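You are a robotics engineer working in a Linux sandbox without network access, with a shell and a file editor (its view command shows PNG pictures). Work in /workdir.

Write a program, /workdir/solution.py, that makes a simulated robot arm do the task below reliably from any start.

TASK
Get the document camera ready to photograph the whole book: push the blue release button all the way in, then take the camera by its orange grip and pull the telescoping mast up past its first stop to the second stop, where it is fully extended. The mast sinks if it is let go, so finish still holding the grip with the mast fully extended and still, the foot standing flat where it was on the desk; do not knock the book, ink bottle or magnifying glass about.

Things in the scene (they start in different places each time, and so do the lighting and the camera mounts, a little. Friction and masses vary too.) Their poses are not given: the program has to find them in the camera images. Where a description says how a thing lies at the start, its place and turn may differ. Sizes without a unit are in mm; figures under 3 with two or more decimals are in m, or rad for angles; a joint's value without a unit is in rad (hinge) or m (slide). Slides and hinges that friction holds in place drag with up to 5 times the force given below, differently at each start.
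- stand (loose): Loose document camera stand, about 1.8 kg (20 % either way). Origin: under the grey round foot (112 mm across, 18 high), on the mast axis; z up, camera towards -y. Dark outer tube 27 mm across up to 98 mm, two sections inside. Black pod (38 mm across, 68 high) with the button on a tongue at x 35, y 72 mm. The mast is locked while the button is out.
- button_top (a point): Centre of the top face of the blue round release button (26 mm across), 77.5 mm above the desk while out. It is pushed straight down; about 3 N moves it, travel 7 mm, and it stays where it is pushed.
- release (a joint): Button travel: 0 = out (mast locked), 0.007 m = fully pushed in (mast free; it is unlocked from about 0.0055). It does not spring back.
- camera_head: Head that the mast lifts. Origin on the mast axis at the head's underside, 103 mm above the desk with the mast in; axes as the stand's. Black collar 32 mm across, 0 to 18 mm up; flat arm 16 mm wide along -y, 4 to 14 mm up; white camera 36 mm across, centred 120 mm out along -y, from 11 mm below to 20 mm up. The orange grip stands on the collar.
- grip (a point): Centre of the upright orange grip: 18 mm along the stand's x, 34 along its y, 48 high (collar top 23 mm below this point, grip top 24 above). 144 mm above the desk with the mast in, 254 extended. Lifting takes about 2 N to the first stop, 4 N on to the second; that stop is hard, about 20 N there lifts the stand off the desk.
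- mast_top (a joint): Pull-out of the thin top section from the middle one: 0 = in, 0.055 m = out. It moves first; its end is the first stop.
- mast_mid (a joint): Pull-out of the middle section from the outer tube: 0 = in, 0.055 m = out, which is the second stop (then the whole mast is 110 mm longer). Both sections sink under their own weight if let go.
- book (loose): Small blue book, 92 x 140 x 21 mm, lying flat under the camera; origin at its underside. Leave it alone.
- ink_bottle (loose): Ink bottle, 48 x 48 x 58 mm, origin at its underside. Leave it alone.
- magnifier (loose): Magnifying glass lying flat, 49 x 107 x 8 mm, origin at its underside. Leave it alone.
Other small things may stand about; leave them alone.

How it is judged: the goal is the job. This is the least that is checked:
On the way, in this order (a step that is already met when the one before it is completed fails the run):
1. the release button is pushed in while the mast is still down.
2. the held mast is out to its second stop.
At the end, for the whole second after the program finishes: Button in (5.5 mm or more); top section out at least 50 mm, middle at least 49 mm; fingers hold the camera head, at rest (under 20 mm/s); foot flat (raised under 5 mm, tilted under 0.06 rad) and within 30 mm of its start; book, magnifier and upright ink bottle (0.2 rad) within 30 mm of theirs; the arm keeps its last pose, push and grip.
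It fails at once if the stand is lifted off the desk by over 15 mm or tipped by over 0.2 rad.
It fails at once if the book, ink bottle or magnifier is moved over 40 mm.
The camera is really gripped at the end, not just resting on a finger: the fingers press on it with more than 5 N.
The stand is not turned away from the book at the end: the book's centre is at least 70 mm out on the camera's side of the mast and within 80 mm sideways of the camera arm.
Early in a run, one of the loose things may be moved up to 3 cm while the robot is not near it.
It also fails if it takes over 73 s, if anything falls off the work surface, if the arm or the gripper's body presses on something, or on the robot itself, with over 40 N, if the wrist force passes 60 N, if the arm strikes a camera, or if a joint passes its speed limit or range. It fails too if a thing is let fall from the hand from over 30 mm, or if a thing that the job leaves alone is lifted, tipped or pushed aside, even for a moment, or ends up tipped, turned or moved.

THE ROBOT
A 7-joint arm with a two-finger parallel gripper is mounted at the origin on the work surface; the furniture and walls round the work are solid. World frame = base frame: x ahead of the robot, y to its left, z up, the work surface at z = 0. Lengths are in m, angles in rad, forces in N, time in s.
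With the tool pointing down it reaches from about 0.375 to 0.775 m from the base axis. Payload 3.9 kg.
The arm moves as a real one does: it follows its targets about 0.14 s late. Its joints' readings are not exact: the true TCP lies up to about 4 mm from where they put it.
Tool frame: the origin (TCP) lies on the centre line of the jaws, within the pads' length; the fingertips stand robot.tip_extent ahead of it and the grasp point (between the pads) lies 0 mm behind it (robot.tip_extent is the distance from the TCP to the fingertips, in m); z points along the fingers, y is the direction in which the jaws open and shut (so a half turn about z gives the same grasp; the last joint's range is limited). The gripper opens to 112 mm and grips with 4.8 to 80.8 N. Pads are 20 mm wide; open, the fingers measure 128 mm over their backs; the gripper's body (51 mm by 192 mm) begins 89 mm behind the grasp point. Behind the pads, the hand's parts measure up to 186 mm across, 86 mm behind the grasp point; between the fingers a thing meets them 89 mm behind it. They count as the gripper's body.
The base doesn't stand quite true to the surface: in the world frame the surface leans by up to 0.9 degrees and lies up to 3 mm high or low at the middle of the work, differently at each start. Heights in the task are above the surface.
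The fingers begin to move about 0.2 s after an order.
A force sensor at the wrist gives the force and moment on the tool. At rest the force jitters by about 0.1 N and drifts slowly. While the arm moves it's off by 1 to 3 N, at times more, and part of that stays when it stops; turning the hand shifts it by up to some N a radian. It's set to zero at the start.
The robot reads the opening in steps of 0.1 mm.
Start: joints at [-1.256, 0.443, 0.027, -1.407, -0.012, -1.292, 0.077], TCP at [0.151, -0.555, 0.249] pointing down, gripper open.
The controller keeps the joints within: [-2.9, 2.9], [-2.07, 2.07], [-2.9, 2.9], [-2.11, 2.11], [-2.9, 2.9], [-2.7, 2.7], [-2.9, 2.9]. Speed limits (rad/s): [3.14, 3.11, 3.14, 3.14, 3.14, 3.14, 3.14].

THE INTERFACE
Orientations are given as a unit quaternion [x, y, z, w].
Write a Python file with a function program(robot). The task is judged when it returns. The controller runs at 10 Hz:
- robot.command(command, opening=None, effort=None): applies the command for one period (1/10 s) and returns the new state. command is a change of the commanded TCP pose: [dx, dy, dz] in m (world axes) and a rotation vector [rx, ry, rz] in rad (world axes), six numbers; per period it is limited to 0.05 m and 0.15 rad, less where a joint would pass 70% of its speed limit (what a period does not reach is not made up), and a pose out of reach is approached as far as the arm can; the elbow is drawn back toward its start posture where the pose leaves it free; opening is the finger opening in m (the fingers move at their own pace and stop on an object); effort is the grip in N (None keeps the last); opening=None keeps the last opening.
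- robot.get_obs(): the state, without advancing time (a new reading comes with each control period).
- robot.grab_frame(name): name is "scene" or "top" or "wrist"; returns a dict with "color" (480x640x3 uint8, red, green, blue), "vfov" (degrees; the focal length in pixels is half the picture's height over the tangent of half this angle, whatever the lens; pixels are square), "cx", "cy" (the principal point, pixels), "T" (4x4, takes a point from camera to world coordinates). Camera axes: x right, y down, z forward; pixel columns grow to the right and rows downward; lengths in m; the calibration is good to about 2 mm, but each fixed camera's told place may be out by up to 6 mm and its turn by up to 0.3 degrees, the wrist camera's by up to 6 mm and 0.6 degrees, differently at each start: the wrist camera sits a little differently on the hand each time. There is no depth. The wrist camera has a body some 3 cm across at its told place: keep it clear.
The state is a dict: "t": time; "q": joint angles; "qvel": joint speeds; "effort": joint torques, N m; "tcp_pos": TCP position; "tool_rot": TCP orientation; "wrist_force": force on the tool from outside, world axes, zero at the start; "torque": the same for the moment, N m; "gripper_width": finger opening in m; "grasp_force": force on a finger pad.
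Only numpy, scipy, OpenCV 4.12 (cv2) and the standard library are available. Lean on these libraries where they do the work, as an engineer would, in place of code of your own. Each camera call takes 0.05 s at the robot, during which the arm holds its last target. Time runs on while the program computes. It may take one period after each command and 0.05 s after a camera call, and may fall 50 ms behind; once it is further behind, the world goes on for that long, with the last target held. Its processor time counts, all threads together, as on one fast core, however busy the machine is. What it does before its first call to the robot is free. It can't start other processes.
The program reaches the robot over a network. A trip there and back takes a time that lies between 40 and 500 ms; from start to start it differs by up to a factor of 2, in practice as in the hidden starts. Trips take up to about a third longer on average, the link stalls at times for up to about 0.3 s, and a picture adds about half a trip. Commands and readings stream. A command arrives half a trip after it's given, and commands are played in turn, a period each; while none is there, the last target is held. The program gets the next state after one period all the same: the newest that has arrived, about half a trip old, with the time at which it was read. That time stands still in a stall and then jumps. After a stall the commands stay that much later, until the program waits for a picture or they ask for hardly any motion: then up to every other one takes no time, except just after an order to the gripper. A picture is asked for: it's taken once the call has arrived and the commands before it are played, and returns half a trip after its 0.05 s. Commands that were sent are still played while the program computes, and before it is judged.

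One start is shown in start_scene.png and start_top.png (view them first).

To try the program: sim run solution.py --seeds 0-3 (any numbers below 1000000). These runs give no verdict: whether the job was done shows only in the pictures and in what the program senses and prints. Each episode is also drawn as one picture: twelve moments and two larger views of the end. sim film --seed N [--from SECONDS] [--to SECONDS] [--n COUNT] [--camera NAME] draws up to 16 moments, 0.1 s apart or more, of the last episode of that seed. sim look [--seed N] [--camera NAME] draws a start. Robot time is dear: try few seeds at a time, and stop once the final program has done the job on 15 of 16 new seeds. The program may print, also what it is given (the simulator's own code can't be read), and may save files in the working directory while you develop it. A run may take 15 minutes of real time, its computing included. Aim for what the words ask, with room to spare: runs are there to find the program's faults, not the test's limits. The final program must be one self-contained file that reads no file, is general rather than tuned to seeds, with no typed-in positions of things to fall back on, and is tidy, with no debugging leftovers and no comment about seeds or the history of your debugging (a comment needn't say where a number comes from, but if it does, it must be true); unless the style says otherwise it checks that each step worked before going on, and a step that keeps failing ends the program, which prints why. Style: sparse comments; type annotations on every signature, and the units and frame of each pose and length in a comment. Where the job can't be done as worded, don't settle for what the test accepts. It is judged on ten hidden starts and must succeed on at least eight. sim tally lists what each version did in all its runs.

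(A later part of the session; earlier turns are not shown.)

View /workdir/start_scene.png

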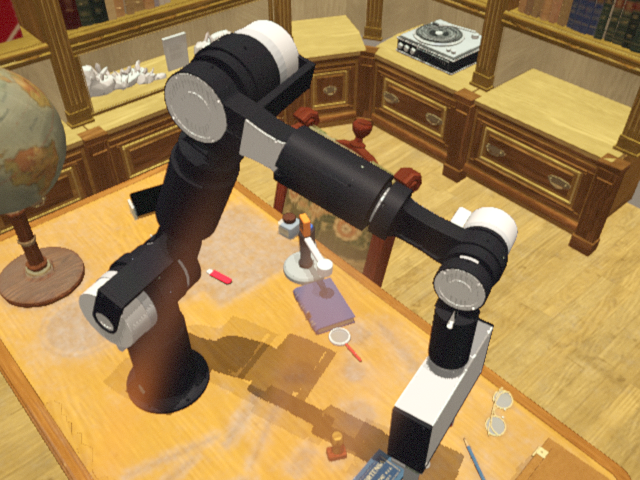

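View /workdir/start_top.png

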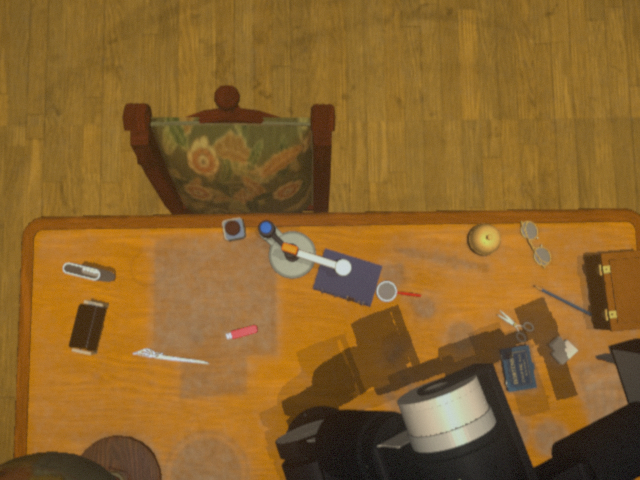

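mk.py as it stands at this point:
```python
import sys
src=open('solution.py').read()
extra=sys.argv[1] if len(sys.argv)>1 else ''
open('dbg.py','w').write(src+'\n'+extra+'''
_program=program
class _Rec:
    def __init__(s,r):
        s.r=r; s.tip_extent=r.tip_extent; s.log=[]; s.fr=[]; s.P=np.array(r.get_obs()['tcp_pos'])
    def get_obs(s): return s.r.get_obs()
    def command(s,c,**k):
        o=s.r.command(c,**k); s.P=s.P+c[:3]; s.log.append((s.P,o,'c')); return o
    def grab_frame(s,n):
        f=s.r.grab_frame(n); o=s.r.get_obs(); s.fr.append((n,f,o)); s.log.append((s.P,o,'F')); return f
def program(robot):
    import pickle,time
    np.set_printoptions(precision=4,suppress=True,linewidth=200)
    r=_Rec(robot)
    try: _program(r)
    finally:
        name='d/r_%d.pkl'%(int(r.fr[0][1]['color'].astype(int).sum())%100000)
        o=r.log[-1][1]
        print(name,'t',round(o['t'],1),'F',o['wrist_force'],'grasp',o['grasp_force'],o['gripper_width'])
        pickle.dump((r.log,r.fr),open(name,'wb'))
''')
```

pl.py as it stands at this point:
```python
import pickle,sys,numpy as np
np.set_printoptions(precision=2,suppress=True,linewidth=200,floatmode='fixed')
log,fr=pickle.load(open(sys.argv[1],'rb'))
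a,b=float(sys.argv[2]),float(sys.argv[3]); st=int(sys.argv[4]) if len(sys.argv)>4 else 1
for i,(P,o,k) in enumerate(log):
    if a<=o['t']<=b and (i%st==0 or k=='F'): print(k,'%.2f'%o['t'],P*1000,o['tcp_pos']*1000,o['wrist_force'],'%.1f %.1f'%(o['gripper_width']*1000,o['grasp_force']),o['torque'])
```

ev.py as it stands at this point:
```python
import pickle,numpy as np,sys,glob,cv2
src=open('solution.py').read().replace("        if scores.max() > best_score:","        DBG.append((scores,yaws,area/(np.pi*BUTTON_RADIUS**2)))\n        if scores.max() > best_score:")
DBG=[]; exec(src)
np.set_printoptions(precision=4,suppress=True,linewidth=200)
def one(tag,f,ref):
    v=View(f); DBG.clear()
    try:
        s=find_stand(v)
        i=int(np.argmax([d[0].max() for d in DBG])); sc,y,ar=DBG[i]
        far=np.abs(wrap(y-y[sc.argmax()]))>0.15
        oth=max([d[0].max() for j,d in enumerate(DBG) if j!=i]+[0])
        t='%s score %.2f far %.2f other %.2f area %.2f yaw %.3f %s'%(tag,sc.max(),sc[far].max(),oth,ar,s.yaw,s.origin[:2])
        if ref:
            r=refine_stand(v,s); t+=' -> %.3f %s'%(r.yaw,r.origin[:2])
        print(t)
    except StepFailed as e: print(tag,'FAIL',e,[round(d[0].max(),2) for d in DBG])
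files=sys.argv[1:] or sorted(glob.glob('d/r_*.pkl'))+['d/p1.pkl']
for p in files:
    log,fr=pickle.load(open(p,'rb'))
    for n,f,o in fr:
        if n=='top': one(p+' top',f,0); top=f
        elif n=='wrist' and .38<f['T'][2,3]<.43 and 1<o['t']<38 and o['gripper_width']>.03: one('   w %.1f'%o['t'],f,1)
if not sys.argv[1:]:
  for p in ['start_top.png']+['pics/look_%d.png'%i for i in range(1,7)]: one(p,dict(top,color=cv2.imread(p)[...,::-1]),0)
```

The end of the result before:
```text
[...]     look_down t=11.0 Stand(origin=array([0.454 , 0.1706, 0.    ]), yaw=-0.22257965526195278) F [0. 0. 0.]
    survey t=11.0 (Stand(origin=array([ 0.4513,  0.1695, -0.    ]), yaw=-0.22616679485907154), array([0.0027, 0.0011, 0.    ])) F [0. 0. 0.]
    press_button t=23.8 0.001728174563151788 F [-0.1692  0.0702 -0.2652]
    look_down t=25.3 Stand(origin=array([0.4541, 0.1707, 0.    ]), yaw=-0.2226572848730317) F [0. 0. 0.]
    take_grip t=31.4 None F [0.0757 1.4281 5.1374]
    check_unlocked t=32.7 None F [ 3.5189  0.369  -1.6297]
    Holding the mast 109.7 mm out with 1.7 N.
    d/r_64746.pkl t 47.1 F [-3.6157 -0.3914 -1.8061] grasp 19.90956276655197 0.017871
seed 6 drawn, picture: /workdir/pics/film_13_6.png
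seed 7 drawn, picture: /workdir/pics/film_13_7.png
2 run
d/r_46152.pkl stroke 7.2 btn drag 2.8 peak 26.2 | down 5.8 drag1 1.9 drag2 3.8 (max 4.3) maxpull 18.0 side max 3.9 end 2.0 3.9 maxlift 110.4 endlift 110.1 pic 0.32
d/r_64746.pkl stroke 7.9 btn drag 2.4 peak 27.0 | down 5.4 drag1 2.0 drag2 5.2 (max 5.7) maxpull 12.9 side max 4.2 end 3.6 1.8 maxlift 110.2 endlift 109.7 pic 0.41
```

```bash
cd /workdir; python3 mk.py "_pb=press_button
_n0=[0]
def press_button(arm,stand):
    _n0[0]+=1
    return 0.0 if _n0[0]==1 else _pb(arm,stand)
$(cat hook.txt)"; sim run dbg.py --seeds 8; python3 pl.py $(ls -t d/r_*.pkl | head -1) 17 25 2; cat solution.py
```

```text
seed 8: ran (62.33 s)
  peaks (forces smoothed over 0.04 s; joint_speed as a share of its limit): {'wrist_N': 26.64, 'joint_speed': 0.43}
  printed:
    top Stand(origin=array([0.3756, 0.2247, 0.    ]), yaw=-0.15707963267948966)
    look_down t=5.8 Stand(origin=array([0.3728, 0.2241, 0.    ]), yaw=-0.16677686290900784) F [0. 0. 0.]
    look_down t=10.3 Stand(origin=array([0.3769, 0.2281, 0.    ]), yaw=-0.15833053311183187) F [0. 0. 0.]
    survey t=10.3 (Stand(origin=array([0.3749, 0.2261, 0.    ]), yaw=-0.16255369801041986), array([0.002, 0.002, 0.   ])) F [0. 0. 0.]
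    press_button t=10.3 0.0 F [0. 0. 0.]
    look_down t=11.7 Stand(origin=array([0.3769, 0.2282, 0.    ]), yaw=-0.1582901078578982) F [0. 0. 0.]
    take_grip t=17.8 None F [-3.356   0.0714  5.7448]
    Letting go: the mast is still locked
    press_button t=36.5 -0.003351616669601931 F [-0.0508 -0.2929 -0.2992]
    look_down t=38.0 Stand(origin=array([ 0.3781,  0.2279, -0.    ]), yaw=-0.15579394148471604) F [0. 0. 0.]
    take_grip t=45.4 None F [-2.6057 -0.4294  2.0392]
    check_unlocked t=46.3 None F [ 1.6502  0.503  -1.8453]
    Holding the mast 109.7 mm out with 0.7 N.
    d/r_28751.pkl t 60.9 F [-2.1329 -0.7522 -1.1706] grasp 20.024488270282745 0.017982
seed 8 drawn, picture: /workdir/pics/film_14_8.png
1 run
c 17.07 [374.89 226.16 142.00] [374.76 225.88 142.53] [-3.41  0.43  5.61] 17.9 20.0 [ 0.00  0.91 -0.01]
c 17.27 [374.89 226.16 142.00] [374.75 225.88 142.53] [-3.48  0.62  5.55] 17.9 20.0 [ 0.01  0.91 -0.02]
F 17.81 [374.89 226.16 142.00] [374.75 225.88 142.53] [-3.56  0.52  5.60] 17.9 20.0 [ 0.01  0.92 -0.03]
c 18.01 [374.89 226.16 143.20] [374.75 225.88 142.53] [-3.43  0.58  5.61] 17.9 20.0 [ 0.00  0.91 -0.04]
c 18.21 [374.89 226.16 144.40] [374.75 225.88 142.53] [-3.46  0.55  5.45] 17.9 20.0 [-0.00  0.92 -0.02]
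c 18.41 [374.89 226.16 145.60] [374.75 225.88 142.53] [-3.50  0.58  5.47] 17.9 20.0 [ 0.01  0.93 -0.02]
c 18.61 [374.89 226.16 146.80] [374.57 225.80 142.55] [0.24 2.00 3.19] 17.9 20.0 [ 0.34  0.04 -0.04]
c 18.81 [374.89 226.16 148.00] [374.36 225.84 143.21] [ 5.00  1.59 -4.92] 17.9 19.9 [ 0.29 -1.16 -0.01]
c 19.01 [374.89 226.16 147.91] [371.79 224.29 144.37] [ -0.38   0.98 -21.49] 17.9 20.0 [0.06 0.03 0.01]
c 19.21 [374.89 226.16 144.32] [372.78 225.07 147.04] [ -0.61   0.85 -22.12] 17.9 20.0 [-0.09  0.02 -0.00]
c 19.41 [374.89 226.16 142.00] [374.16 225.59 148.34] [ -0.87   0.36 -21.84] 17.9 20.0 [-0.22  0.26  0.02]
c 19.61 [374.89 226.16 142.00] [376.40 226.98 148.33] [ -0.69   1.06 -22.04] 17.9 20.0 [-0.23  0.15  0.01]
c 19.81 [374.89 226.16 142.00] [376.21 226.65 145.32] [ -1.09   0.67 -22.29] 17.9 20.0 [-0.18  0.42 -0.01]
F 20.24 [374.89 226.16 142.00] [375.51 225.94 143.42] [ 0.85 -1.56 -9.58] 17.9 20.0 [-0.54  0.06  0.03]
c 20.34 [374.89 226.16 142.00] [375.54 225.94 143.35] [ 0.87 -1.99 -7.63] 17.9 20.1 [-0.60  0.05  0.02]
c 20.54 [374.89 226.16 142.00] [375.56 225.93 143.26] [ 0.77 -2.36 -4.97] 17.9 20.1 [-0.66  0.08 -0.00]
c 20.74 [374.89 226.16 142.00] [375.93 226.30 143.24] [-0.53  0.51 -0.45] 20.6 0.0 [-0.02  0.00  0.01]
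c 20.94 [374.89 226.16 142.00] [375.90 226.57 143.21] [-0.41  0.62  0.08] 43.7 0.0 [-0.02  0.00  0.03]
c 21.14 [374.89 226.16 142.00] [375.38 226.24 142.89] [-0.38  0.40 -0.02] 50.0 0.0 [-0.02  0.01  0.01]
F 21.56 [374.89 226.16 142.00] [375.28 226.17 142.82] [-0.35  0.46 -0.05] 50.0 0.0 [-0.01  0.01  0.00]
c 21.66 [374.89 226.16 144.49] [375.40 225.98 142.82] [-0.63  0.59  0.01] 50.0 0.0 [-0.01  0.01  0.02]
c 21.86 [374.89 226.16 160.35] [375.39 225.69 142.35] [-0.42  0.51  0.02] 50.0 0.0 [-0.01 -0.01  0.02]
c 22.06 [374.89 226.16 181.65] [372.02 223.44 142.72] [-0.42  0.15 -1.16] 50.0 0.0 [-0.03  0.02  0.00]
c 22.26 [374.89 226.16 197.51] [373.56 224.48 160.62] [-0.47  1.01 -0.66] 50.0 0.0 [ 0.00 -0.02  0.01]
c 22.46 [374.89 226.16 200.00] [375.19 225.02 183.87] [ 0.10  0.73 -0.12] 50.0 0.0 [-0.01  0.00  0.01]
c 22.66 [378.89 231.88 200.00] [375.57 225.17 198.40] [-0.03  0.65  0.37] 50.0 0.0 [-0.02  0.00  0.02]
c 22.86 [388.68 245.87 200.00] [375.48 225.83 201.02] [-0.42  0.38 -0.29] 47.3 0.0 [-0.02  0.00  0.02]
c 23.06 [400.96 263.41 200.00] [380.95 232.83 203.97] [-0.81  0.95 -0.09] 24.2 0.0 [-0.03 -0.00  0.01]
c 23.26 [412.42 279.77 200.00] [389.97 247.15 201.84] [-0.71  0.96 -0.03] 1.9 0.0 [-0.02  0.03  0.02]
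c 23.46 [419.73 290.22 200.00] [402.07 264.46 200.74] [-0.14  0.40  0.12] 0.4 0.0 [-0.01  0.01  0.01]
c 23.66 [420.80 291.74 198.71] [413.02 280.36 200.44] [0.08 0.81 0.03] 0.4 0.0 [ 0.00 -0.02  0.01]
c 23.86 [420.80 291.74 189.44] [419.45 290.10 200.34] [-0.27  0.58 -0.31] 0.4 0.0 [ 0.01 -0.02  0.02]
c 24.06 [420.80 291.74 173.69] [420.10 291.73 199.28] [-0.17  0.12 -0.11] 0.4 0.0 [-0.01  0.01 -0.00]
c 24.26 [420.80 291.74 154.32] [421.38 292.92 190.38] [-0.45  0.80  0.09] 0.4 0.0 [-0.00  0.01  0.02]
c 24.46 [420.80 291.74 134.23] [420.81 292.22 173.16] [0.35 0.41 0.17] 0.4 0.0 [-0.01 -0.01  0.01]
c 24.66 [420.80 291.74 116.30] [420.82 291.88 153.46] [-0.07  0.56 -0.47] 0.4 0.0 [0.02 0.01 0.00]
c 24.86 [420.80 291.74 103.43] [420.89 291.43 133.39] [-0.46  0.00  0.29] 0.4 0.0 [-0.02  0.01  0.00]
"""Push the document camera's release button, then pull its mast out and hold it there.

Units: m, rad, N, s. Poses are in the world (base) frame unless a comment says otherwise.
Stand frame: origin under the foot on the mast axis, z up, camera towards -y.
"""
from dataclasses import dataclass
from typing import Any

import cv2
import numpy as np
from scipy.spatial.transform import Rotation

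PERIOD = 0.1  # s
UP = np.array([0.0, 0.0, 1.0])

# Stand geometry with the button out and the mast in: m, stand frame.
BUTTON_TOP = np.array([0.035, 0.072, 0.0775])
BUTTON_RADIUS = 0.013
BUTTON_TRAVEL = 0.007
POD_HEIGHT = 0.068
GRIP_CENTRE = np.array([0.0, 0.0, 0.144])
GRIP_TOP = np.array([0.0, 0.0, 0.168])
GRIP_WIDTH, GRIP_LENGTH = 0.018, 0.034
CAMERA_TOP = np.array([0.0, -0.120, 0.123])
ARM_HEIGHT = 0.117
FOOT_HEIGHT = 0.018
MAST_TRAVEL = 0.110

LOOK_HEIGHT = 0.24  # m, world z of the TCP for pictures
WIDE_LOOK_RISE = 0.13  # m, extra height to find a stand that has left the picture
CLEAR_HEIGHT = 0.20  # m, world z of the TCP with the fingertips above the grip
TRANSIT_HEIGHT = 0.29  # m, world z of the TCP
HEIGHT_DOUBT = 0.010  # m, desk height and lean plus joint reading error
OPEN_WIDTH = 0.05  # m
TURN_RATE = 0.9  # rad/s, mean

TOUCH_FORCE = 1.5  # N
PRESS_FORCE = 20.0  # N, above the stiffest button's drag
GRIP_FORCE = 20.0  # N
PULL_LIMIT = 10.0  # N, well above the top section's drag, well below the stand's weight
JAM_FORCE = 13.0  # N, just below the lightest stand's weight
STOP_RISE = 2.0  # N, pull beyond the mast's drag that marks the second stop
SIDE_STIFFNESS = 7000.0  # N/m, hand against the held mast


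class StepFailed(Exception):
    """A step did not work; the message says why."""


@dataclass
class Stand:
    origin: np.ndarray  # m, world frame
    yaw: float  # rad, about world z

    def direction(self, local: np.ndarray) -> np.ndarray:
        """Turn stand-frame vectors into the world frame."""
        return Rotation.from_euler("z", self.yaw).apply(local)

    def point(self, local: np.ndarray) -> np.ndarray:
        """Take stand-frame points (m) to the world frame."""
        return self.origin + self.direction(local)


class View:
    """A picture and its pinhole geometry."""

    def __init__(self, frame: dict[str, Any]) -> None:
        self.image = np.asarray(frame["color"], np.float32)
        self.focal = self.image.shape[0] / 2 / np.tan(np.radians(frame["vfov"]) / 2)  # px
        self.centre = np.array([frame["cx"], frame["cy"]])  # px
        self.rotation = np.asarray(frame["T"])[:3, :3]  # camera to world
        self.position = np.asarray(frame["T"])[:3, 3]  # m, world frame

    def project(self, points: np.ndarray) -> np.ndarray:
        """Pixels of world points (m)."""
        local = (points - self.position) @ self.rotation
        return self.centre + self.focal * local[..., :2] / local[..., 2:]

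    def on_plane(self, pixels: np.ndarray, height: float) -> np.ndarray:
        """World points (m) seen at the pixels on the plane z = height (m)."""
        flat = (pixels - self.centre) / self.focal
        rays = np.concatenate([flat, np.ones_like(flat[..., :1])], axis=-1) @ self.rotation.T
        return self.position + rays * (height - self.position[2]) / rays[..., 2:]

    def blobs(self, mask: np.ndarray, height: float) -> list[tuple[np.ndarray, float]]:
        """World centre (m) and area (m^2) of each blob's convex hull on the plane z = height (m)."""
        contours, _ = cv2.findContours(mask.astype(np.uint8), cv2.RETR_EXTERNAL, cv2.CHAIN_APPROX_SIMPLE)
        found = []
        for contour in contours:
            hull = self.on_plane(cv2.convexHull(contour)[:, 0].astype(float), height)
            m = cv2.moments(hull[:, :2].astype(np.float32) * 1000)
            if m["m00"] > 1:
                centre = np.array([m["m10"], m["m01"]]) / m["m00"] / 1000
                found.append((np.append(centre, height), m["m00"] / 1e6))
        return found


def wrap(angle: float) -> float:
    return (angle + np.pi) % (2 * np.pi) - np.pi


def azimuth(vector: np.ndarray) -> float:
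    return float(np.arctan2(vector[1], vector[0]))


def pointing_down(yaw: float) -> Rotation:
    """Tool orientation in the world with tool x at the given azimuth (rad)."""
    return Rotation.from_euler("xz", [np.pi, yaw])


def eased(seconds: float) -> np.ndarray:
    """Progress from 0 to 1 at each control period, starting and ending at rest."""
    s = np.linspace(0, 1, int(np.ceil(seconds / PERIOD)) + 1)[1:]
    return s * s * (3 - 2 * s)


def stand_template() -> tuple[np.ndarray, np.ndarray]:
    """Points on the stand as seen from above (m, stand frame) and their rough (warmth, brightness)."""
    angles = np.linspace(0, 2 * np.pi, 16, endpoint=False)
    ring = np.c_[np.cos(angles), np.sin(angles), np.zeros(16)]
    strip = np.array([[x, y, 0.0] for x in (-1, 1) for y in np.linspace(-1, 1, 12)])
    parts = [
        (BUTTON_TOP + 0.008 * ring, (-0.5, 0.5)),
        (np.append(BUTTON_TOP[:2], POD_HEIGHT) + 0.017 * ring, (0.0, 0.1)),
        (GRIP_TOP + strip * [0.005, 0.013, 0], (0.5, 0.7)),
        ([0, -0.065, ARM_HEIGHT] + strip * [0.004, 0.035, 0], (0.0, 1.0)),
        (CAMERA_TOP + 0.012 * ring, (0.0, 1.0)),
        (FOOT_HEIGHT * UP + 0.048 * ring, (0.0, 0.7)),
        (FOOT_HEIGHT * UP + 0.038 * ring, (0.0, 0.7)),
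    ]
    points = np.vstack([part for part, _ in parts])
    return points, np.vstack([np.tile(look, (len(part), 1)) for part, look in parts])


def find_stand(view: View, expected: Stand | None = None) -> Stand:
    """Turn the template about each button-sized blue blob and keep the best correlation."""
    image = cv2.GaussianBlur(view.image, (3, 3), 0)
    red, blue = image[..., 0], image[..., 2]
    warmth = (red - blue) / (red + blue + 40)
    looks = np.dstack([warmth, image.mean(axis=2) / 255])
    weights = np.array([1.0, 0.3])  # shadows change brightness far more than warmth
    points, wanted_looks = stand_template()
    middle, span = (0.0, 180) if expected is None else (expected.yaw, 20)
    yaws = middle + np.radians(np.arange(-span, span + 1))
    turned = (points - BUTTON_TOP) @ Rotation.from_euler("z", yaws[:, None]).inv().as_matrix()
    best_score, best = 0.7, None
    for centre, area in view.blobs(warmth < -0.17, BUTTON_TOP[2]):
        if not 0.4 < area / (np.pi * BUTTON_RADIUS**2) < 2.0:
            continue
        pixels = view.project(centre + turned).astype(np.float32)
        inside = ((pixels >= 0) & (pixels <= np.array(warmth.shape[::-1]) - 1)).all(axis=-1, keepdims=True)
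        count = np.maximum(inside.sum(axis=1, keepdims=True), 1)
        seen, wanted = (weights * inside * (c - (c * inside).sum(axis=1, keepdims=True) / count)
                        for c in (cv2.remap(looks, pixels, None, cv2.INTER_LINEAR), wanted_looks))
        spread = np.linalg.norm(seen, axis=(1, 2)) * np.linalg.norm(wanted, axis=(1, 2))
        scores = (seen * wanted).sum(axis=(1, 2)) / (spread + 1e-9) * (count.ravel() > 0.6 * len(points))
        if scores.max() > best_score:
            best_score, best = scores.max(), Stand(centre, wrap(float(yaws[scores.argmax()])))
    if best is None:
        raise StepFailed("the stand is not in the picture")
    return Stand(best.point(-BUTTON_TOP), best.yaw)


def find_part(view: View, contrast: np.ndarray, guess: np.ndarray, area: float, name: str) -> np.ndarray:
    """World centre (m) of a top face of the given area (m^2) near guess (m) that is high in contrast."""
    radius = 0.028 * view.focal / np.linalg.norm(guess - view.position)  # px
    window = np.zeros(contrast.shape, np.uint8)
    cv2.circle(window, tuple(int(c) for c in view.project(guess)), int(radius), 1, cv2.FILLED)
    if not window.any():
        raise StepFailed(f"the {name} is out of view")
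    low, high = np.percentile(contrast[window > 0], [40, 95])
    for share in (0.5, 0.6, 0.4, 0.7):
        for centre, size in view.blobs((contrast > low + share * (high - low)) & (window > 0), guess[2]):
            if 0.75 < size / area < 1.3 and np.linalg.norm(centre - guess) < 0.012:
                return centre
    raise StepFailed(f"the {name} could not be outlined")


def refine_stand(view: View, rough: Stand) -> Stand:
    """Stand pose from the outlines of the grip and the button, seen from straight above the mast."""
    orangeness = cv2.GaussianBlur(view.image[..., 0] - view.image[..., 2], (3, 3), 0)
    grip = find_part(view, orangeness, rough.point(GRIP_TOP), GRIP_WIDTH * GRIP_LENGTH, "grip")
    button = find_part(view, np.maximum(-orangeness, 0), rough.point(BUTTON_TOP - 0.003 * UP),
                       np.pi * BUTTON_RADIUS**2, "button")
    return Stand(grip - GRIP_TOP, wrap(azimuth(button - grip) - azimuth(BUTTON_TOP)))


class Arm:
    """Moves the downward-pointing tool and keeps track of its commanded pose."""

    def __init__(self, robot: Any) -> None:
        self.robot = robot
        wrist = View(robot.grab_frame("wrist"))
        self.state = robot.get_obs()
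        self.target = self.position  # m, commanded TCP, world frame
        self.tare = np.zeros(3)  # N, world axes
        tool = Rotation.from_quat(self.state["tool_rot"])
        self.yaw = azimuth(tool.apply([1, 0, 0]))  # rad, commanded azimuth of tool x, not wrapped
        self.lens = tool.inv().apply(wrist.position - self.position)  # m, wrist camera, tool frame
        self.state = robot.command(np.r_[0, 0, 0, (pointing_down(self.yaw) * tool.inv()).as_rotvec()])

    @property
    def position(self) -> np.ndarray:
        """Measured TCP (m, world frame)."""
        return np.array(self.state["tcp_pos"])

    @property
    def force(self) -> np.ndarray:
        """Outside force on the tool since the last arrival (N, world axes)."""
        return np.array(self.state["wrist_force"]) - self.tare

    @property
    def pull(self) -> float:
        """Upward pull of the hand on what it holds (N)."""
        return -float(self.force[2])

    def step(self, target: np.ndarray, yaw: float) -> None:
        """Command a TCP position (m, world frame) and yaw (rad) for one period."""
        self.state = self.robot.command(np.r_[target - self.target, 0, 0, yaw - self.yaw])
        self.target, self.yaw = target, yaw

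    def creep(self, speed: float) -> None:
        """One period of vertical motion (m/s, up is positive)."""
        self.step(self.target + speed * PERIOD * UP, self.yaw)

    def fingers(self, opening: float, effort: float) -> None:
        """Order an opening (m) and a grip force (N)."""
        self.state = self.robot.command(np.zeros(6), opening=opening, effort=effort)

    def move(self, goal: np.ndarray, speed: float, yaw: float | None = None, limit: float = np.inf) -> None:
        """Go straight to goal (m, world frame) at a mean speed (m/s) within a force limit (N)."""
        start, start_yaw = self.target, self.yaw
        turn = 0.0 if yaw is None else yaw - start_yaw
        for s in eased(max(np.linalg.norm(goal - start) / speed, abs(turn) / TURN_RATE, 0.4)):
            self.step(start + s * (goal - start), start_yaw + s * turn)
            if abs(self.force[2]) > limit:
                force, here = self.force[2], self.position
                self.move(here, speed)
                raise StepFailed(f"a force of {force:.1f} N blocked the hand at {here.round(3)}")

    def swing(self, goal: np.ndarray, yaw: float) -> None:
        """Go round the base to goal (m, world frame), arching up to the transit height."""
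        start, end = (np.array([np.hypot(*p[:2]), azimuth(p), p[2], a])
                      for p, a in ((self.target, self.yaw), (goal, yaw)))
        arch = max(TRANSIT_HEIGHT - (start[2] + end[2]) / 2, 0.0)
        for s in eased(max(abs(end[1] - start[1]) / 0.5, abs(end[3] - start[3]) / TURN_RATE, 2.0)):
            radius, angle, height, heading = start + s * (end - start)
            height += arch * np.sin(np.pi * s)
            self.step(np.array([radius * np.cos(angle), radius * np.sin(angle), height]), heading)

    def settle(self, seconds: float = 0.4) -> View:
        """Come to rest. A picture waits for all sent commands, so the state is current afterwards."""
        for _ in range(round(seconds / PERIOD)):
            self.step(self.target, self.yaw)
        view = View(self.robot.grab_frame("wrist"))
        self.state = self.robot.get_obs()
        return view

    def arrive(self) -> View:
        """Settle in free air, check that the target was reached and zero the force."""
        view = self.settle(0.5)
        twist = (Rotation.from_quat(self.state["tool_rot"]) * pointing_down(self.yaw).inv()).magnitude()
        if np.linalg.norm(self.position - self.target) > 0.005 or twist > 0.04:
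            raise StepFailed(f"the arm did not reach {self.target.round(3)}")
        self.tare = np.array(self.state["wrist_force"])
        return view

    def above(self, stand: Stand, yaw: float) -> np.ndarray:
        """TCP (m, world frame) that puts the wrist camera over the mast at the given hand yaw (rad)."""
        return np.append((stand.origin - pointing_down(yaw).apply(self.lens))[:2], LOOK_HEIGHT)


def sight_stand(robot: Any) -> Stand:
    """Rough stand pose from the top camera."""
    for _ in range(3):
        try:
            return find_stand(View(robot.grab_frame("top")))
        except StepFailed as failure:
            reason = failure
    raise StepFailed(f"top camera: {reason}")


def look_down(arm: Arm, stand: Stand, yaw: float) -> Stand:
    """Centre the wrist camera over the mast and measure the stand, camera mount error included."""
    reason, wide = "it would not centre over the mast", False
    for _ in range(6):
        arm.move(arm.above(stand, yaw) + wide * WIDE_LOOK_RISE * UP, 0.1, yaw)
        view = arm.arrive()
        try:
            stand = find_stand(view, None if wide else stand)
            if not wide and np.linalg.norm((stand.origin - view.position)[:2]) < 0.015:
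                stand = refine_stand(view, stand)
                if np.linalg.norm((stand.origin - view.position)[:2]) < 0.008:
                    return stand
            wide = False
        except StepFailed as failure:
            reason, wide = str(failure), True
    raise StepFailed(f"wrist camera: {reason}")


def survey(arm: Arm, rough: Stand) -> tuple[Stand, np.ndarray]:
    """Stand pose and the wrist camera's error (m, world axes) at the hand yaw this ends in.

    The mount error turns with the hand, so it cancels between two looks half a turn apart.
    """
    facing = azimuth(rough.origin)
    first_yaw, work_yaw = (facing + wrap(rough.yaw + side * np.pi / 2 - facing) for side in (1, -1))
    arm.swing(arm.above(rough, first_yaw), first_yaw)
    for _ in range(2):
        first = look_down(arm, rough, first_yaw)
        rough = second = look_down(arm, first, work_yaw + wrap(first.yaw - np.pi / 2 - work_yaw))
        error, turn = (second.origin - first.origin) / 2, wrap(second.yaw - first.yaw)
        if np.linalg.norm(error) < 0.013 and abs(turn) < 0.06:
            return Stand(first.origin + error, first.yaw + turn / 2), error
    raise StepFailed("the two looks at the stand disagree")


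def jaw_yaw(arm: Arm, stand: Stand) -> float:
    """Hand yaw (rad) with the jaws along the stand's x; the hand's body then passes beside the grip."""
    return arm.yaw + wrap(stand.yaw - np.pi / 2 - arm.yaw)


def press_button(arm: Arm, stand: Stand) -> float:
    """Push the button to its end stop with shut fingers; returns the desk's felt height (m, world z)."""
    touch = stand.point(BUTTON_TOP) + arm.robot.tip_extent * UP  # m, TCP on the raised button
    arm.fingers(0.0, GRIP_FORCE)
    arm.move(np.append(touch[:2], CLEAR_HEIGHT), 0.08, jaw_yaw(arm, stand))
    arm.move(touch + HEIGHT_DOUBT * UP, 0.07, limit=PRESS_FORCE)
    arm.arrive()
    lowest = touch[2] - BUTTON_TRAVEL - HEIGHT_DOUBT - 0.005
    while arm.force[2] < PRESS_FORCE and arm.target[2] > lowest:
        arm.creep(-0.004 if arm.force[2] < TOUCH_FORCE else -0.002)
    arm.settle(0.2)
    pressed, desk = arm.force[2] > 0.85 * PRESS_FORCE, arm.position[2] + BUTTON_TRAVEL - touch[2]
    arm.move(arm.target + 0.008 * UP, 0.01)
    arm.move(np.append(touch[:2], CLEAR_HEIGHT), 0.09)
    if not pressed or abs(desk) > HEIGHT_DOUBT + 0.003:
        raise StepFailed("the button's end stop was not felt where it should be")
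    return float(desk)


def check_grip(arm: Arm) -> None:
    width, force = arm.state["gripper_width"], arm.state["grasp_force"]
    if abs(width - GRIP_WIDTH) > 0.003 or force < GRIP_FORCE / 2:
        raise StepFailed(f"the grip is not held (opening {width * 1000:.1f} mm, {force:.1f} N)")


def relieve(arm: Arm, seconds: float = 0.4) -> None:
    """Settle, then give way to any side load so that the stand is neither tipped nor dragged."""
    arm.settle(seconds)
    for _ in range(2):
        side = arm.force * [1, 1, 0]
        if np.linalg.norm(side) < 4.0:
            return
        arm.move(arm.target + np.clip(side / SIDE_STIFFNESS, -0.0015, 0.0015), 0.005)
        arm.settle(0.3)


def take_grip(arm: Arm, stand: Stand, desk: float) -> None:
    """Close on the grip's flat sides, softly at first; desk is the desk's height (m, world z)."""
    grasp = stand.point(GRIP_CENTRE) + (desk - 0.002) * UP  # m, TCP
    arm.move(np.append(grasp[:2], CLEAR_HEIGHT), 0.08, jaw_yaw(arm, stand))
    arm.move(grasp, 0.04, limit=JAM_FORCE)
    arm.arrive()
    arm.fingers(0.0, 5.0)
    relieve(arm, 0.9)
    arm.fingers(0.0, GRIP_FORCE)
    relieve(arm, 0.6)
    check_grip(arm)


def check_unlocked(arm: Arm) -> None:
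    """Lift until the hand really rises: a locked mast would bring the stand's whole weight with it."""
    start, bottom = arm.target, arm.position[2]
    while arm.position[2] < bottom + 0.002 and arm.pull < PULL_LIMIT and arm.target[2] < start[2] + 0.014:
        arm.creep(0.006)
    if arm.pull >= PULL_LIMIT or arm.position[2] < bottom + 0.002:
        arm.move(start, 0.015)
        arm.settle()
        raise StepFailed("the mast is still locked")


def release_and_grip(arm: Arm, stand: Stand, camera_error: np.ndarray) -> float:
    """Unlock the mast and take hold of it; returns the TCP's height with the mast in (m, world z)."""
    for _ in range(2):
        try:
            desk = press_button(arm, stand)
            arm.fingers(OPEN_WIDTH, GRIP_FORCE)
            seen = look_down(arm, Stand(stand.origin + camera_error, stand.yaw), arm.yaw)
            stand = Stand(seen.origin - camera_error, seen.yaw)
            take_grip(arm, stand, desk)
            bottom = float(arm.position[2])
            check_unlocked(arm)
            return bottom
        except StepFailed as failure:
            reason = failure
            print(f"Letting go: {failure}")
            arm.fingers(OPEN_WIDTH, GRIP_FORCE)
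            arm.settle(0.8)
            arm.move(np.append(arm.target[:2], CLEAR_HEIGHT), 0.08)
    raise reason


def extend_mast(arm: Arm, bottom: float) -> None:
    """Pull to the second stop and stay there; bottom is the TCP's height with the mast in (m, world z)."""
    top = bottom + MAST_TRAVEL  # m, world z of the TCP at the second stop
    arm.move(np.append(arm.target[:2], bottom + 0.7 * MAST_TRAVEL), 0.02, limit=JAM_FORCE)
    relieve(arm)
    arm.move(arm.target + (top - 0.002 - arm.position[2]) * UP, 0.02, limit=JAM_FORCE)
    sliding = arm.pull
    relieve(arm)
    check_grip(arm)
    drag = max(sliding, arm.pull)
    sag = arm.target[2] - arm.position[2]  # m, commanded minus measured height under the mast's load
    while arm.pull < drag + STOP_RISE:
        if arm.target[2] > top + 0.007:
            raise StepFailed("the second stop was not felt")
        arm.creep(0.0006)
    stop = arm.position[2]

    # The servo goes on winding up against the hard stop, so take back the overrun.
    for slack in np.arange(0.0004, 0.0025, 0.0004):
        arm.step(np.append(arm.target[:2], stop + sag - slack), arm.yaw)
        arm.settle(1.2)
        if arm.pull < drag + STOP_RISE + 1:
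            break
    else:
        raise StepFailed(f"the pull on the stand stays at {arm.pull:.1f} N")
    check_grip(arm)
    lift = arm.position[2] - bottom
    if lift < MAST_TRAVEL - 0.002:
        raise StepFailed(f"the mast is only {lift * 1000:.1f} mm out")
    print(f"Holding the mast {lift * 1000:.1f} mm out with {arm.pull:.1f} N.")


def program(robot: Any) -> None:
    try:
        arm = Arm(robot)
        stand, camera_error = survey(arm, sight_stand(robot))
        extend_mast(arm, release_and_grip(arm, stand, camera_error))
    except StepFailed as failure:
        print(f"Stopped: {failure}")
```

```bash
cd /workdir; python3 - <<'E'
s=open('solution.py').read()
def rep(a,b,n=1):
    global s
    assert s.count(a)==n,(a,s.count(a))
    s=s.replace(a,b)
rep('''    def direction(self, local: np.ndarray) -> np.ndarray:
        """Turn stand-frame vectors into the world frame."""
        return Rotation.from_euler("z", self.yaw).apply(local)

''','')
rep("self.origin + self.direction(local)",'self.origin + Rotation.from_euler("z", self.yaw).apply(local)')
rep("TURN_RATE = 0.9  # rad/s, mean\n","""TURN_RATE = 0.9  # rad/s, mean
CENTRED = 0.008  # m, wrist camera off the mast axis with the grip's sides still hidden
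MOUNT_DOUBT = 0.013  # m, largest plausible level error of a wrist camera measurement
TEST_LIFT = 0.002  # m, measured rise that shows the mast to be free
STOP_MARGIN = 0.002  # m, last stretch of the mast's travel, taken slowly
""")
rep("[:2]) < 0.015:","[:2]) < 2 * CENTRED:")
rep("[:2]) < 0.008:","[:2]) < CENTRED:")
rep("norm(error) < 0.013","norm(error) < MOUNT_DOUBT")
rep("bottom + 0.002","bottom + TEST_LIFT",2)
rep("(top - 0.002 -","(top - STOP_MARGIN -")
rep("MAST_TRAVEL - 0.002:","MAST_TRAVEL - STOP_MARGIN:")
rep("""    start, bottom = arm.target, arm.position[2]
    while arm.position[2] < bottom + TEST_LIFT and arm.pull < PULL_LIMIT and arm.target[2] < start[2] + 0.014:
""","""    start, bottom = arm.target, arm.position[2]  # m, world frame
    highest = start[2] + 0.014  # m, commanded world z; the joints stick for a few mm on reversing
    while arm.position[2] < bottom + TEST_LIFT and arm.pull < PULL_LIMIT and arm.target[2] < highest:
""")
rep("HEIGHT_DOUBT - 0.005\n","HEIGHT_DOUBT - 0.005  # m, commanded world z\n")
rep("    stop = arm.position[2]\n","    stop = arm.position[2]  # m, world z\n")
rep("0.0025, 0.0004):","0.0025, 0.0004):  # m")
rep("    lift = arm.position[2] - bottom\n","    lift = arm.position[2] - bottom  # m\n")
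rep("""    pressed, desk = arm.force[2] > 0.85 * PRESS_FORCE, arm.position[2] + BUTTON_TRAVEL - touch[2]
""","""    pressed = arm.force[2] > 0.85 * PRESS_FORCE
    desk = arm.position[2] + BUTTON_TRAVEL - touch[2]
""")
rep("Units: m, rad, N, s. Poses","Units: m, rad, N, s, also for bare numbers. Poses")
rep("for bare numbers. Poses are in the world (base) frame unless a comment says otherwise.","for bare numbers.\nPoses are in the world (base) frame unless a comment says otherwise.")
open('solution.py','w').write(s)
E
cat > st.py <<'E'
import pickle,numpy as np,glob,cv2
from solution import *
rng=np.random.default_rng(0)
rows=[]
for p in sorted(glob.glob('d/r_*.pkl')):
    log,fr=pickle.load(open(p,'rb')); out=[]
    for n,f,o in fr:
        if n=='top' or (.41<f['T'][2,3]<.43 and 2<o['t']<39):
            def est(f):
                v=View(f); s=find_stand(v); return s if n=='top' else refine_stand(v,s)
            try: s0=est(f)
            except StepFailed: continue
            if n!='top' and np.linalg.norm((s0.origin-f['T'][:3,3])[:2])>.008: continue
            e=[]
            for g in ([.55]*3,[1.3]*3,[1.15,1,.8],[.85,1,1.2]):
                im=np.clip(f['color']*np.array(g)+rng.normal(0,3,(480,640,3)),0,255).astype(np.uint8)
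                try: e.append('%.1f'%(1000*np.linalg.norm(est(dict(f,color=im)).origin-s0.origin)))
                except StepFailed as x: e.append('X')
            out.append(n[0]+':'+'/'.join(e))
    print(p,*out)
    held=[(f,o) for n,f,o in fr if n=='wrist']
    pre=[f for f,o in held if o['gripper_width']>.045 and o['tcp_pos'][2]<.16][-1]; c=held[-1][1]['tcp_pos']
    gx,gy=np.meshgrid(np.linspace(.075,-.075,300),np.linspace(-.11,.04,300)); P=np.dstack([gx+c[0],gy+c[1],gx*0+.015])
    a,b=(cv2.remap(f['color'],View(f).project(P).astype(np.float32),None,1)[...,::-1] for f in (pre,held[-1][0]))
    b=b.copy(); b[cv2.Canny(np.ascontiguousarray(a),80,160)>0]=(0,255,0); rows.append(b)
cv2.imwrite('m.png',np.vstack([np.hstack(rows[:3]),np.hstack(rows[3:6])]))
E
python3 st.py; awk 'length>120' solution.py
```

View /workdir/m.png

```text
d/r_28751.pkl t:0.3/0.0/0.8/1.3 w:0.0/0.1/0.0/0.1 w:0.0/0.2/0.1/0.1 w:0.2/0.1/0.1/0.1 w:0.1/0.3/0.1/0.2
d/r_36580.pkl t:0.4/1.4/0.4/1.0 w:0.0/0.0/0.0/0.1 w:0.0/0.2/0.0/0.0 w:0.1/0.1/0.0/0.0
d/r_46152.pkl t:0.5/0.1/0.2/0.6 w:0.0/0.1/0.0/0.1 w:0.0/0.1/0.0/0.1 w:0.0/0.1/0.0/0.1
d/r_54847.pkl t:0.5/0.1/0.6/0.6 w:0.0/X/X/0.3 w:0.0/0.4/0.0/0.3 w:0.0/0.3/0.1/0.2
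d/r_64746.pkl t:0.6/0.1/0.5/0.8 w:0.1/0.2/0.1/0.1 w:0.1/0.3/0.1/0.2 w:0.0/0.1/0.0/0.1
d/r_68227.pkl t:0.2/0.0/0.7/0.8 w:0.0/0.2/0.0/0.3 w:0.0/0.2/0.1/0.2 w:0.0/0.3/0.0/0.2
d/r_s2.pkl t:0.8/0.1/0.8/0.3 w:0.0/0.1/0.1/0.2 w:0.0/0.1/0.0/0.2 w:0.0/0.1/0.0/0.0
```

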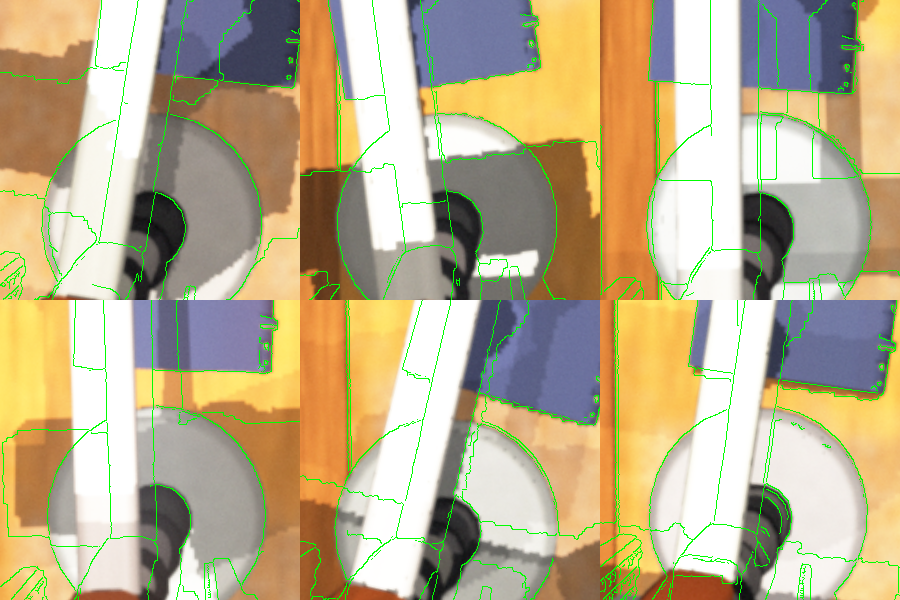

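```bash
cd /workdir; cat > t2.py <<'E'
import pickle,numpy as np,cv2
from solution import *
log,fr=pickle.load(open('d/r_54847.pkl','rb')); f=fr[2][1]; ims=[]
for g in ([1]*3,[1.3]*3,[1.15,1,.8]):
    im=np.clip(f['color']*np.array(g),0,255).astype(np.uint8); v=View(dict(f,color=im))
    try: s=find_stand(v); print(s); print(refine_stand(v,s))
    except StepFailed as e: print(e)
    ims.append(cv2.resize(im[:220,230:430,::-1],None,fx=2,fy=2))
print(f['color'][35:70:3,355:390:5].reshape(12,-1))
cv2.imwrite('m.png',np.hstack(ims))
E
python3 t2.py
```

View /workdir/m.png

```text
Stand(origin=array([0.41379041, 0.09046882, 0.        ]), yaw=0.03490658503988664)
Stand(origin=array([0.41501316, 0.09302736, 0.        ]), yaw=0.03630670082520027)
Stand(origin=array([0.37007941, 0.18817901, 0.        ]), yaw=-1.4311699866353502)
the grip could not be outlined
Stand(origin=array([0.37010564, 0.18822201, 0.        ]), yaw=-1.4311699866353502)
the grip could not be outlined
[[ 98  81  83 122 205 255 129 213 255 129 210 255 124 208 255 122 202 255
   96  79  90]
 [ 95  94 131 132 217 255 129 214 255 130 214 255 126 209 255 126 208 255
  109 176 250]
 [ 99 159 245 136 221 255 135 218 255 132 217 255 129 213 255 125 207 255
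  119 195 254]
 [121 200 254 137 221 255 137 221 255 133 216 255 132 217 255 128 210 255
  123 202 254]
 [122 204 254 139 221 255 139 223 255 137 221 255 133 217 255 131 214 255
  127 207 255]
 [124 205 254 141 225 255 141 225 255 137 220 255 134 217 255 129 212 255
  123 204 254]
 [ 98 159 244 144 226 255 143 226 255 140 223 255 133 216 255 130 215 255
  110 175 251]
 [ 71  81 132 151 230 255 142 226 255 141 223 255 139 221 255 135 217 255
   93 131 222]
 [ 75  71  89 133 215 255 146 228 255 145 226 255 140 221 255 126 208 255
  101  84  83]
 [106  92  94  69  82 138 134 217 255 140 224 255 130 210 255  89 119 207
  105  81  85]
 [110  98  96  92  83  89  70  77 131  80 105 182  70  75 124  95  78  81
   95  74  77]
 [ 99  82  81 110  96  96 101  84  89  94  81  85 109  90  90 100  84  85
   98  74  66]]
```

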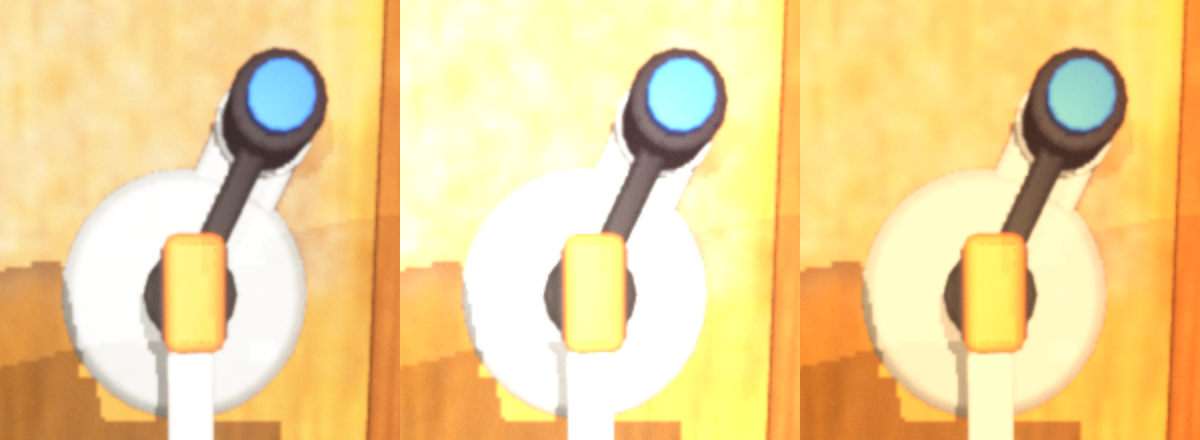

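```bash
cd /workdir; python3 - <<'E'
s=open('solution.py').read()
a="    for centre, area in view.blobs(warmth < -0.17, BUTTON_TOP[2]):\n"
assert a in s
s=s.replace(a,"""    levels = (-0.06, -0.15, -0.28)  # glare washes the blue out by varying amounts
    for centre, area in (blob for level in levels for blob in view.blobs(warmth < level, BUTTON_TOP[2])):
""").replace("best_score, best = 0.7, None","best_score, best = 0.75, None")
open('solution.py','w').write(s)
E
python3 st.py; python3 ev.py | cut -c1-70 | sort -k5 | grep -E "FAIL|score 0.[0-8]"; python3 -c "
from solution import *
import pickle,time
log,fr=pickle.load(open('d/r_54847.pkl','rb'))
for i in (1,2):
    t=time.process_time(); find_stand(View(fr[i][1])); print(time.process_time()-t)"
```

```text
d/r_28751.pkl t:0.5/0.5/0.1/0.0 w:0.0/0.1/0.0/0.1 w:0.0/0.2/0.1/0.1 w:0.2/0.1/0.1/0.1 w:0.1/0.3/0.1/0.2
d/r_36580.pkl t:0.0/0.1/0.8/0.4 w:0.0/0.0/0.0/0.1 w:0.0/0.2/0.0/0.0 w:0.1/0.1/0.0/0.0
d/r_46152.pkl t:0.1/0.1/0.2/0.1 w:0.0/0.1/0.0/0.1 w:0.0/0.1/0.0/0.1 w:0.0/0.1/0.0/0.1
d/r_54847.pkl t:0.2/0.1/0.3/0.0 w:0.0/X/X/0.3 w:0.0/0.4/0.0/0.3 w:0.0/0.3/0.1/0.2
d/r_64746.pkl t:0.3/0.4/0.5/0.1 w:0.1/0.2/0.1/0.1 w:0.1/0.3/0.1/0.2 w:0.0/0.1/0.0/0.1
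d/r_68227.pkl t:0.4/0.1/0.5/0.1 w:0.0/0.2/0.0/0.3 w:0.0/0.2/0.1/0.2 w:0.0/0.3/0.0/0.2
d/r_s2.pkl t:0.2/0.0/0.2/0.2 w:0.0/0.1/0.1/0.2 w:0.0/0.1/0.0/0.2 w:0.0/0.1/0.0/0.0
   w 5.2 FAIL the button could not be outlined [np.float64(0.88), np.f
   w 7.9 FAIL the grip could not be outlined [np.float64(0.91), np.flo
   w 5.1 FAIL the stand is not in the picture []
0.1341433489999999
0.10420752899999997
```

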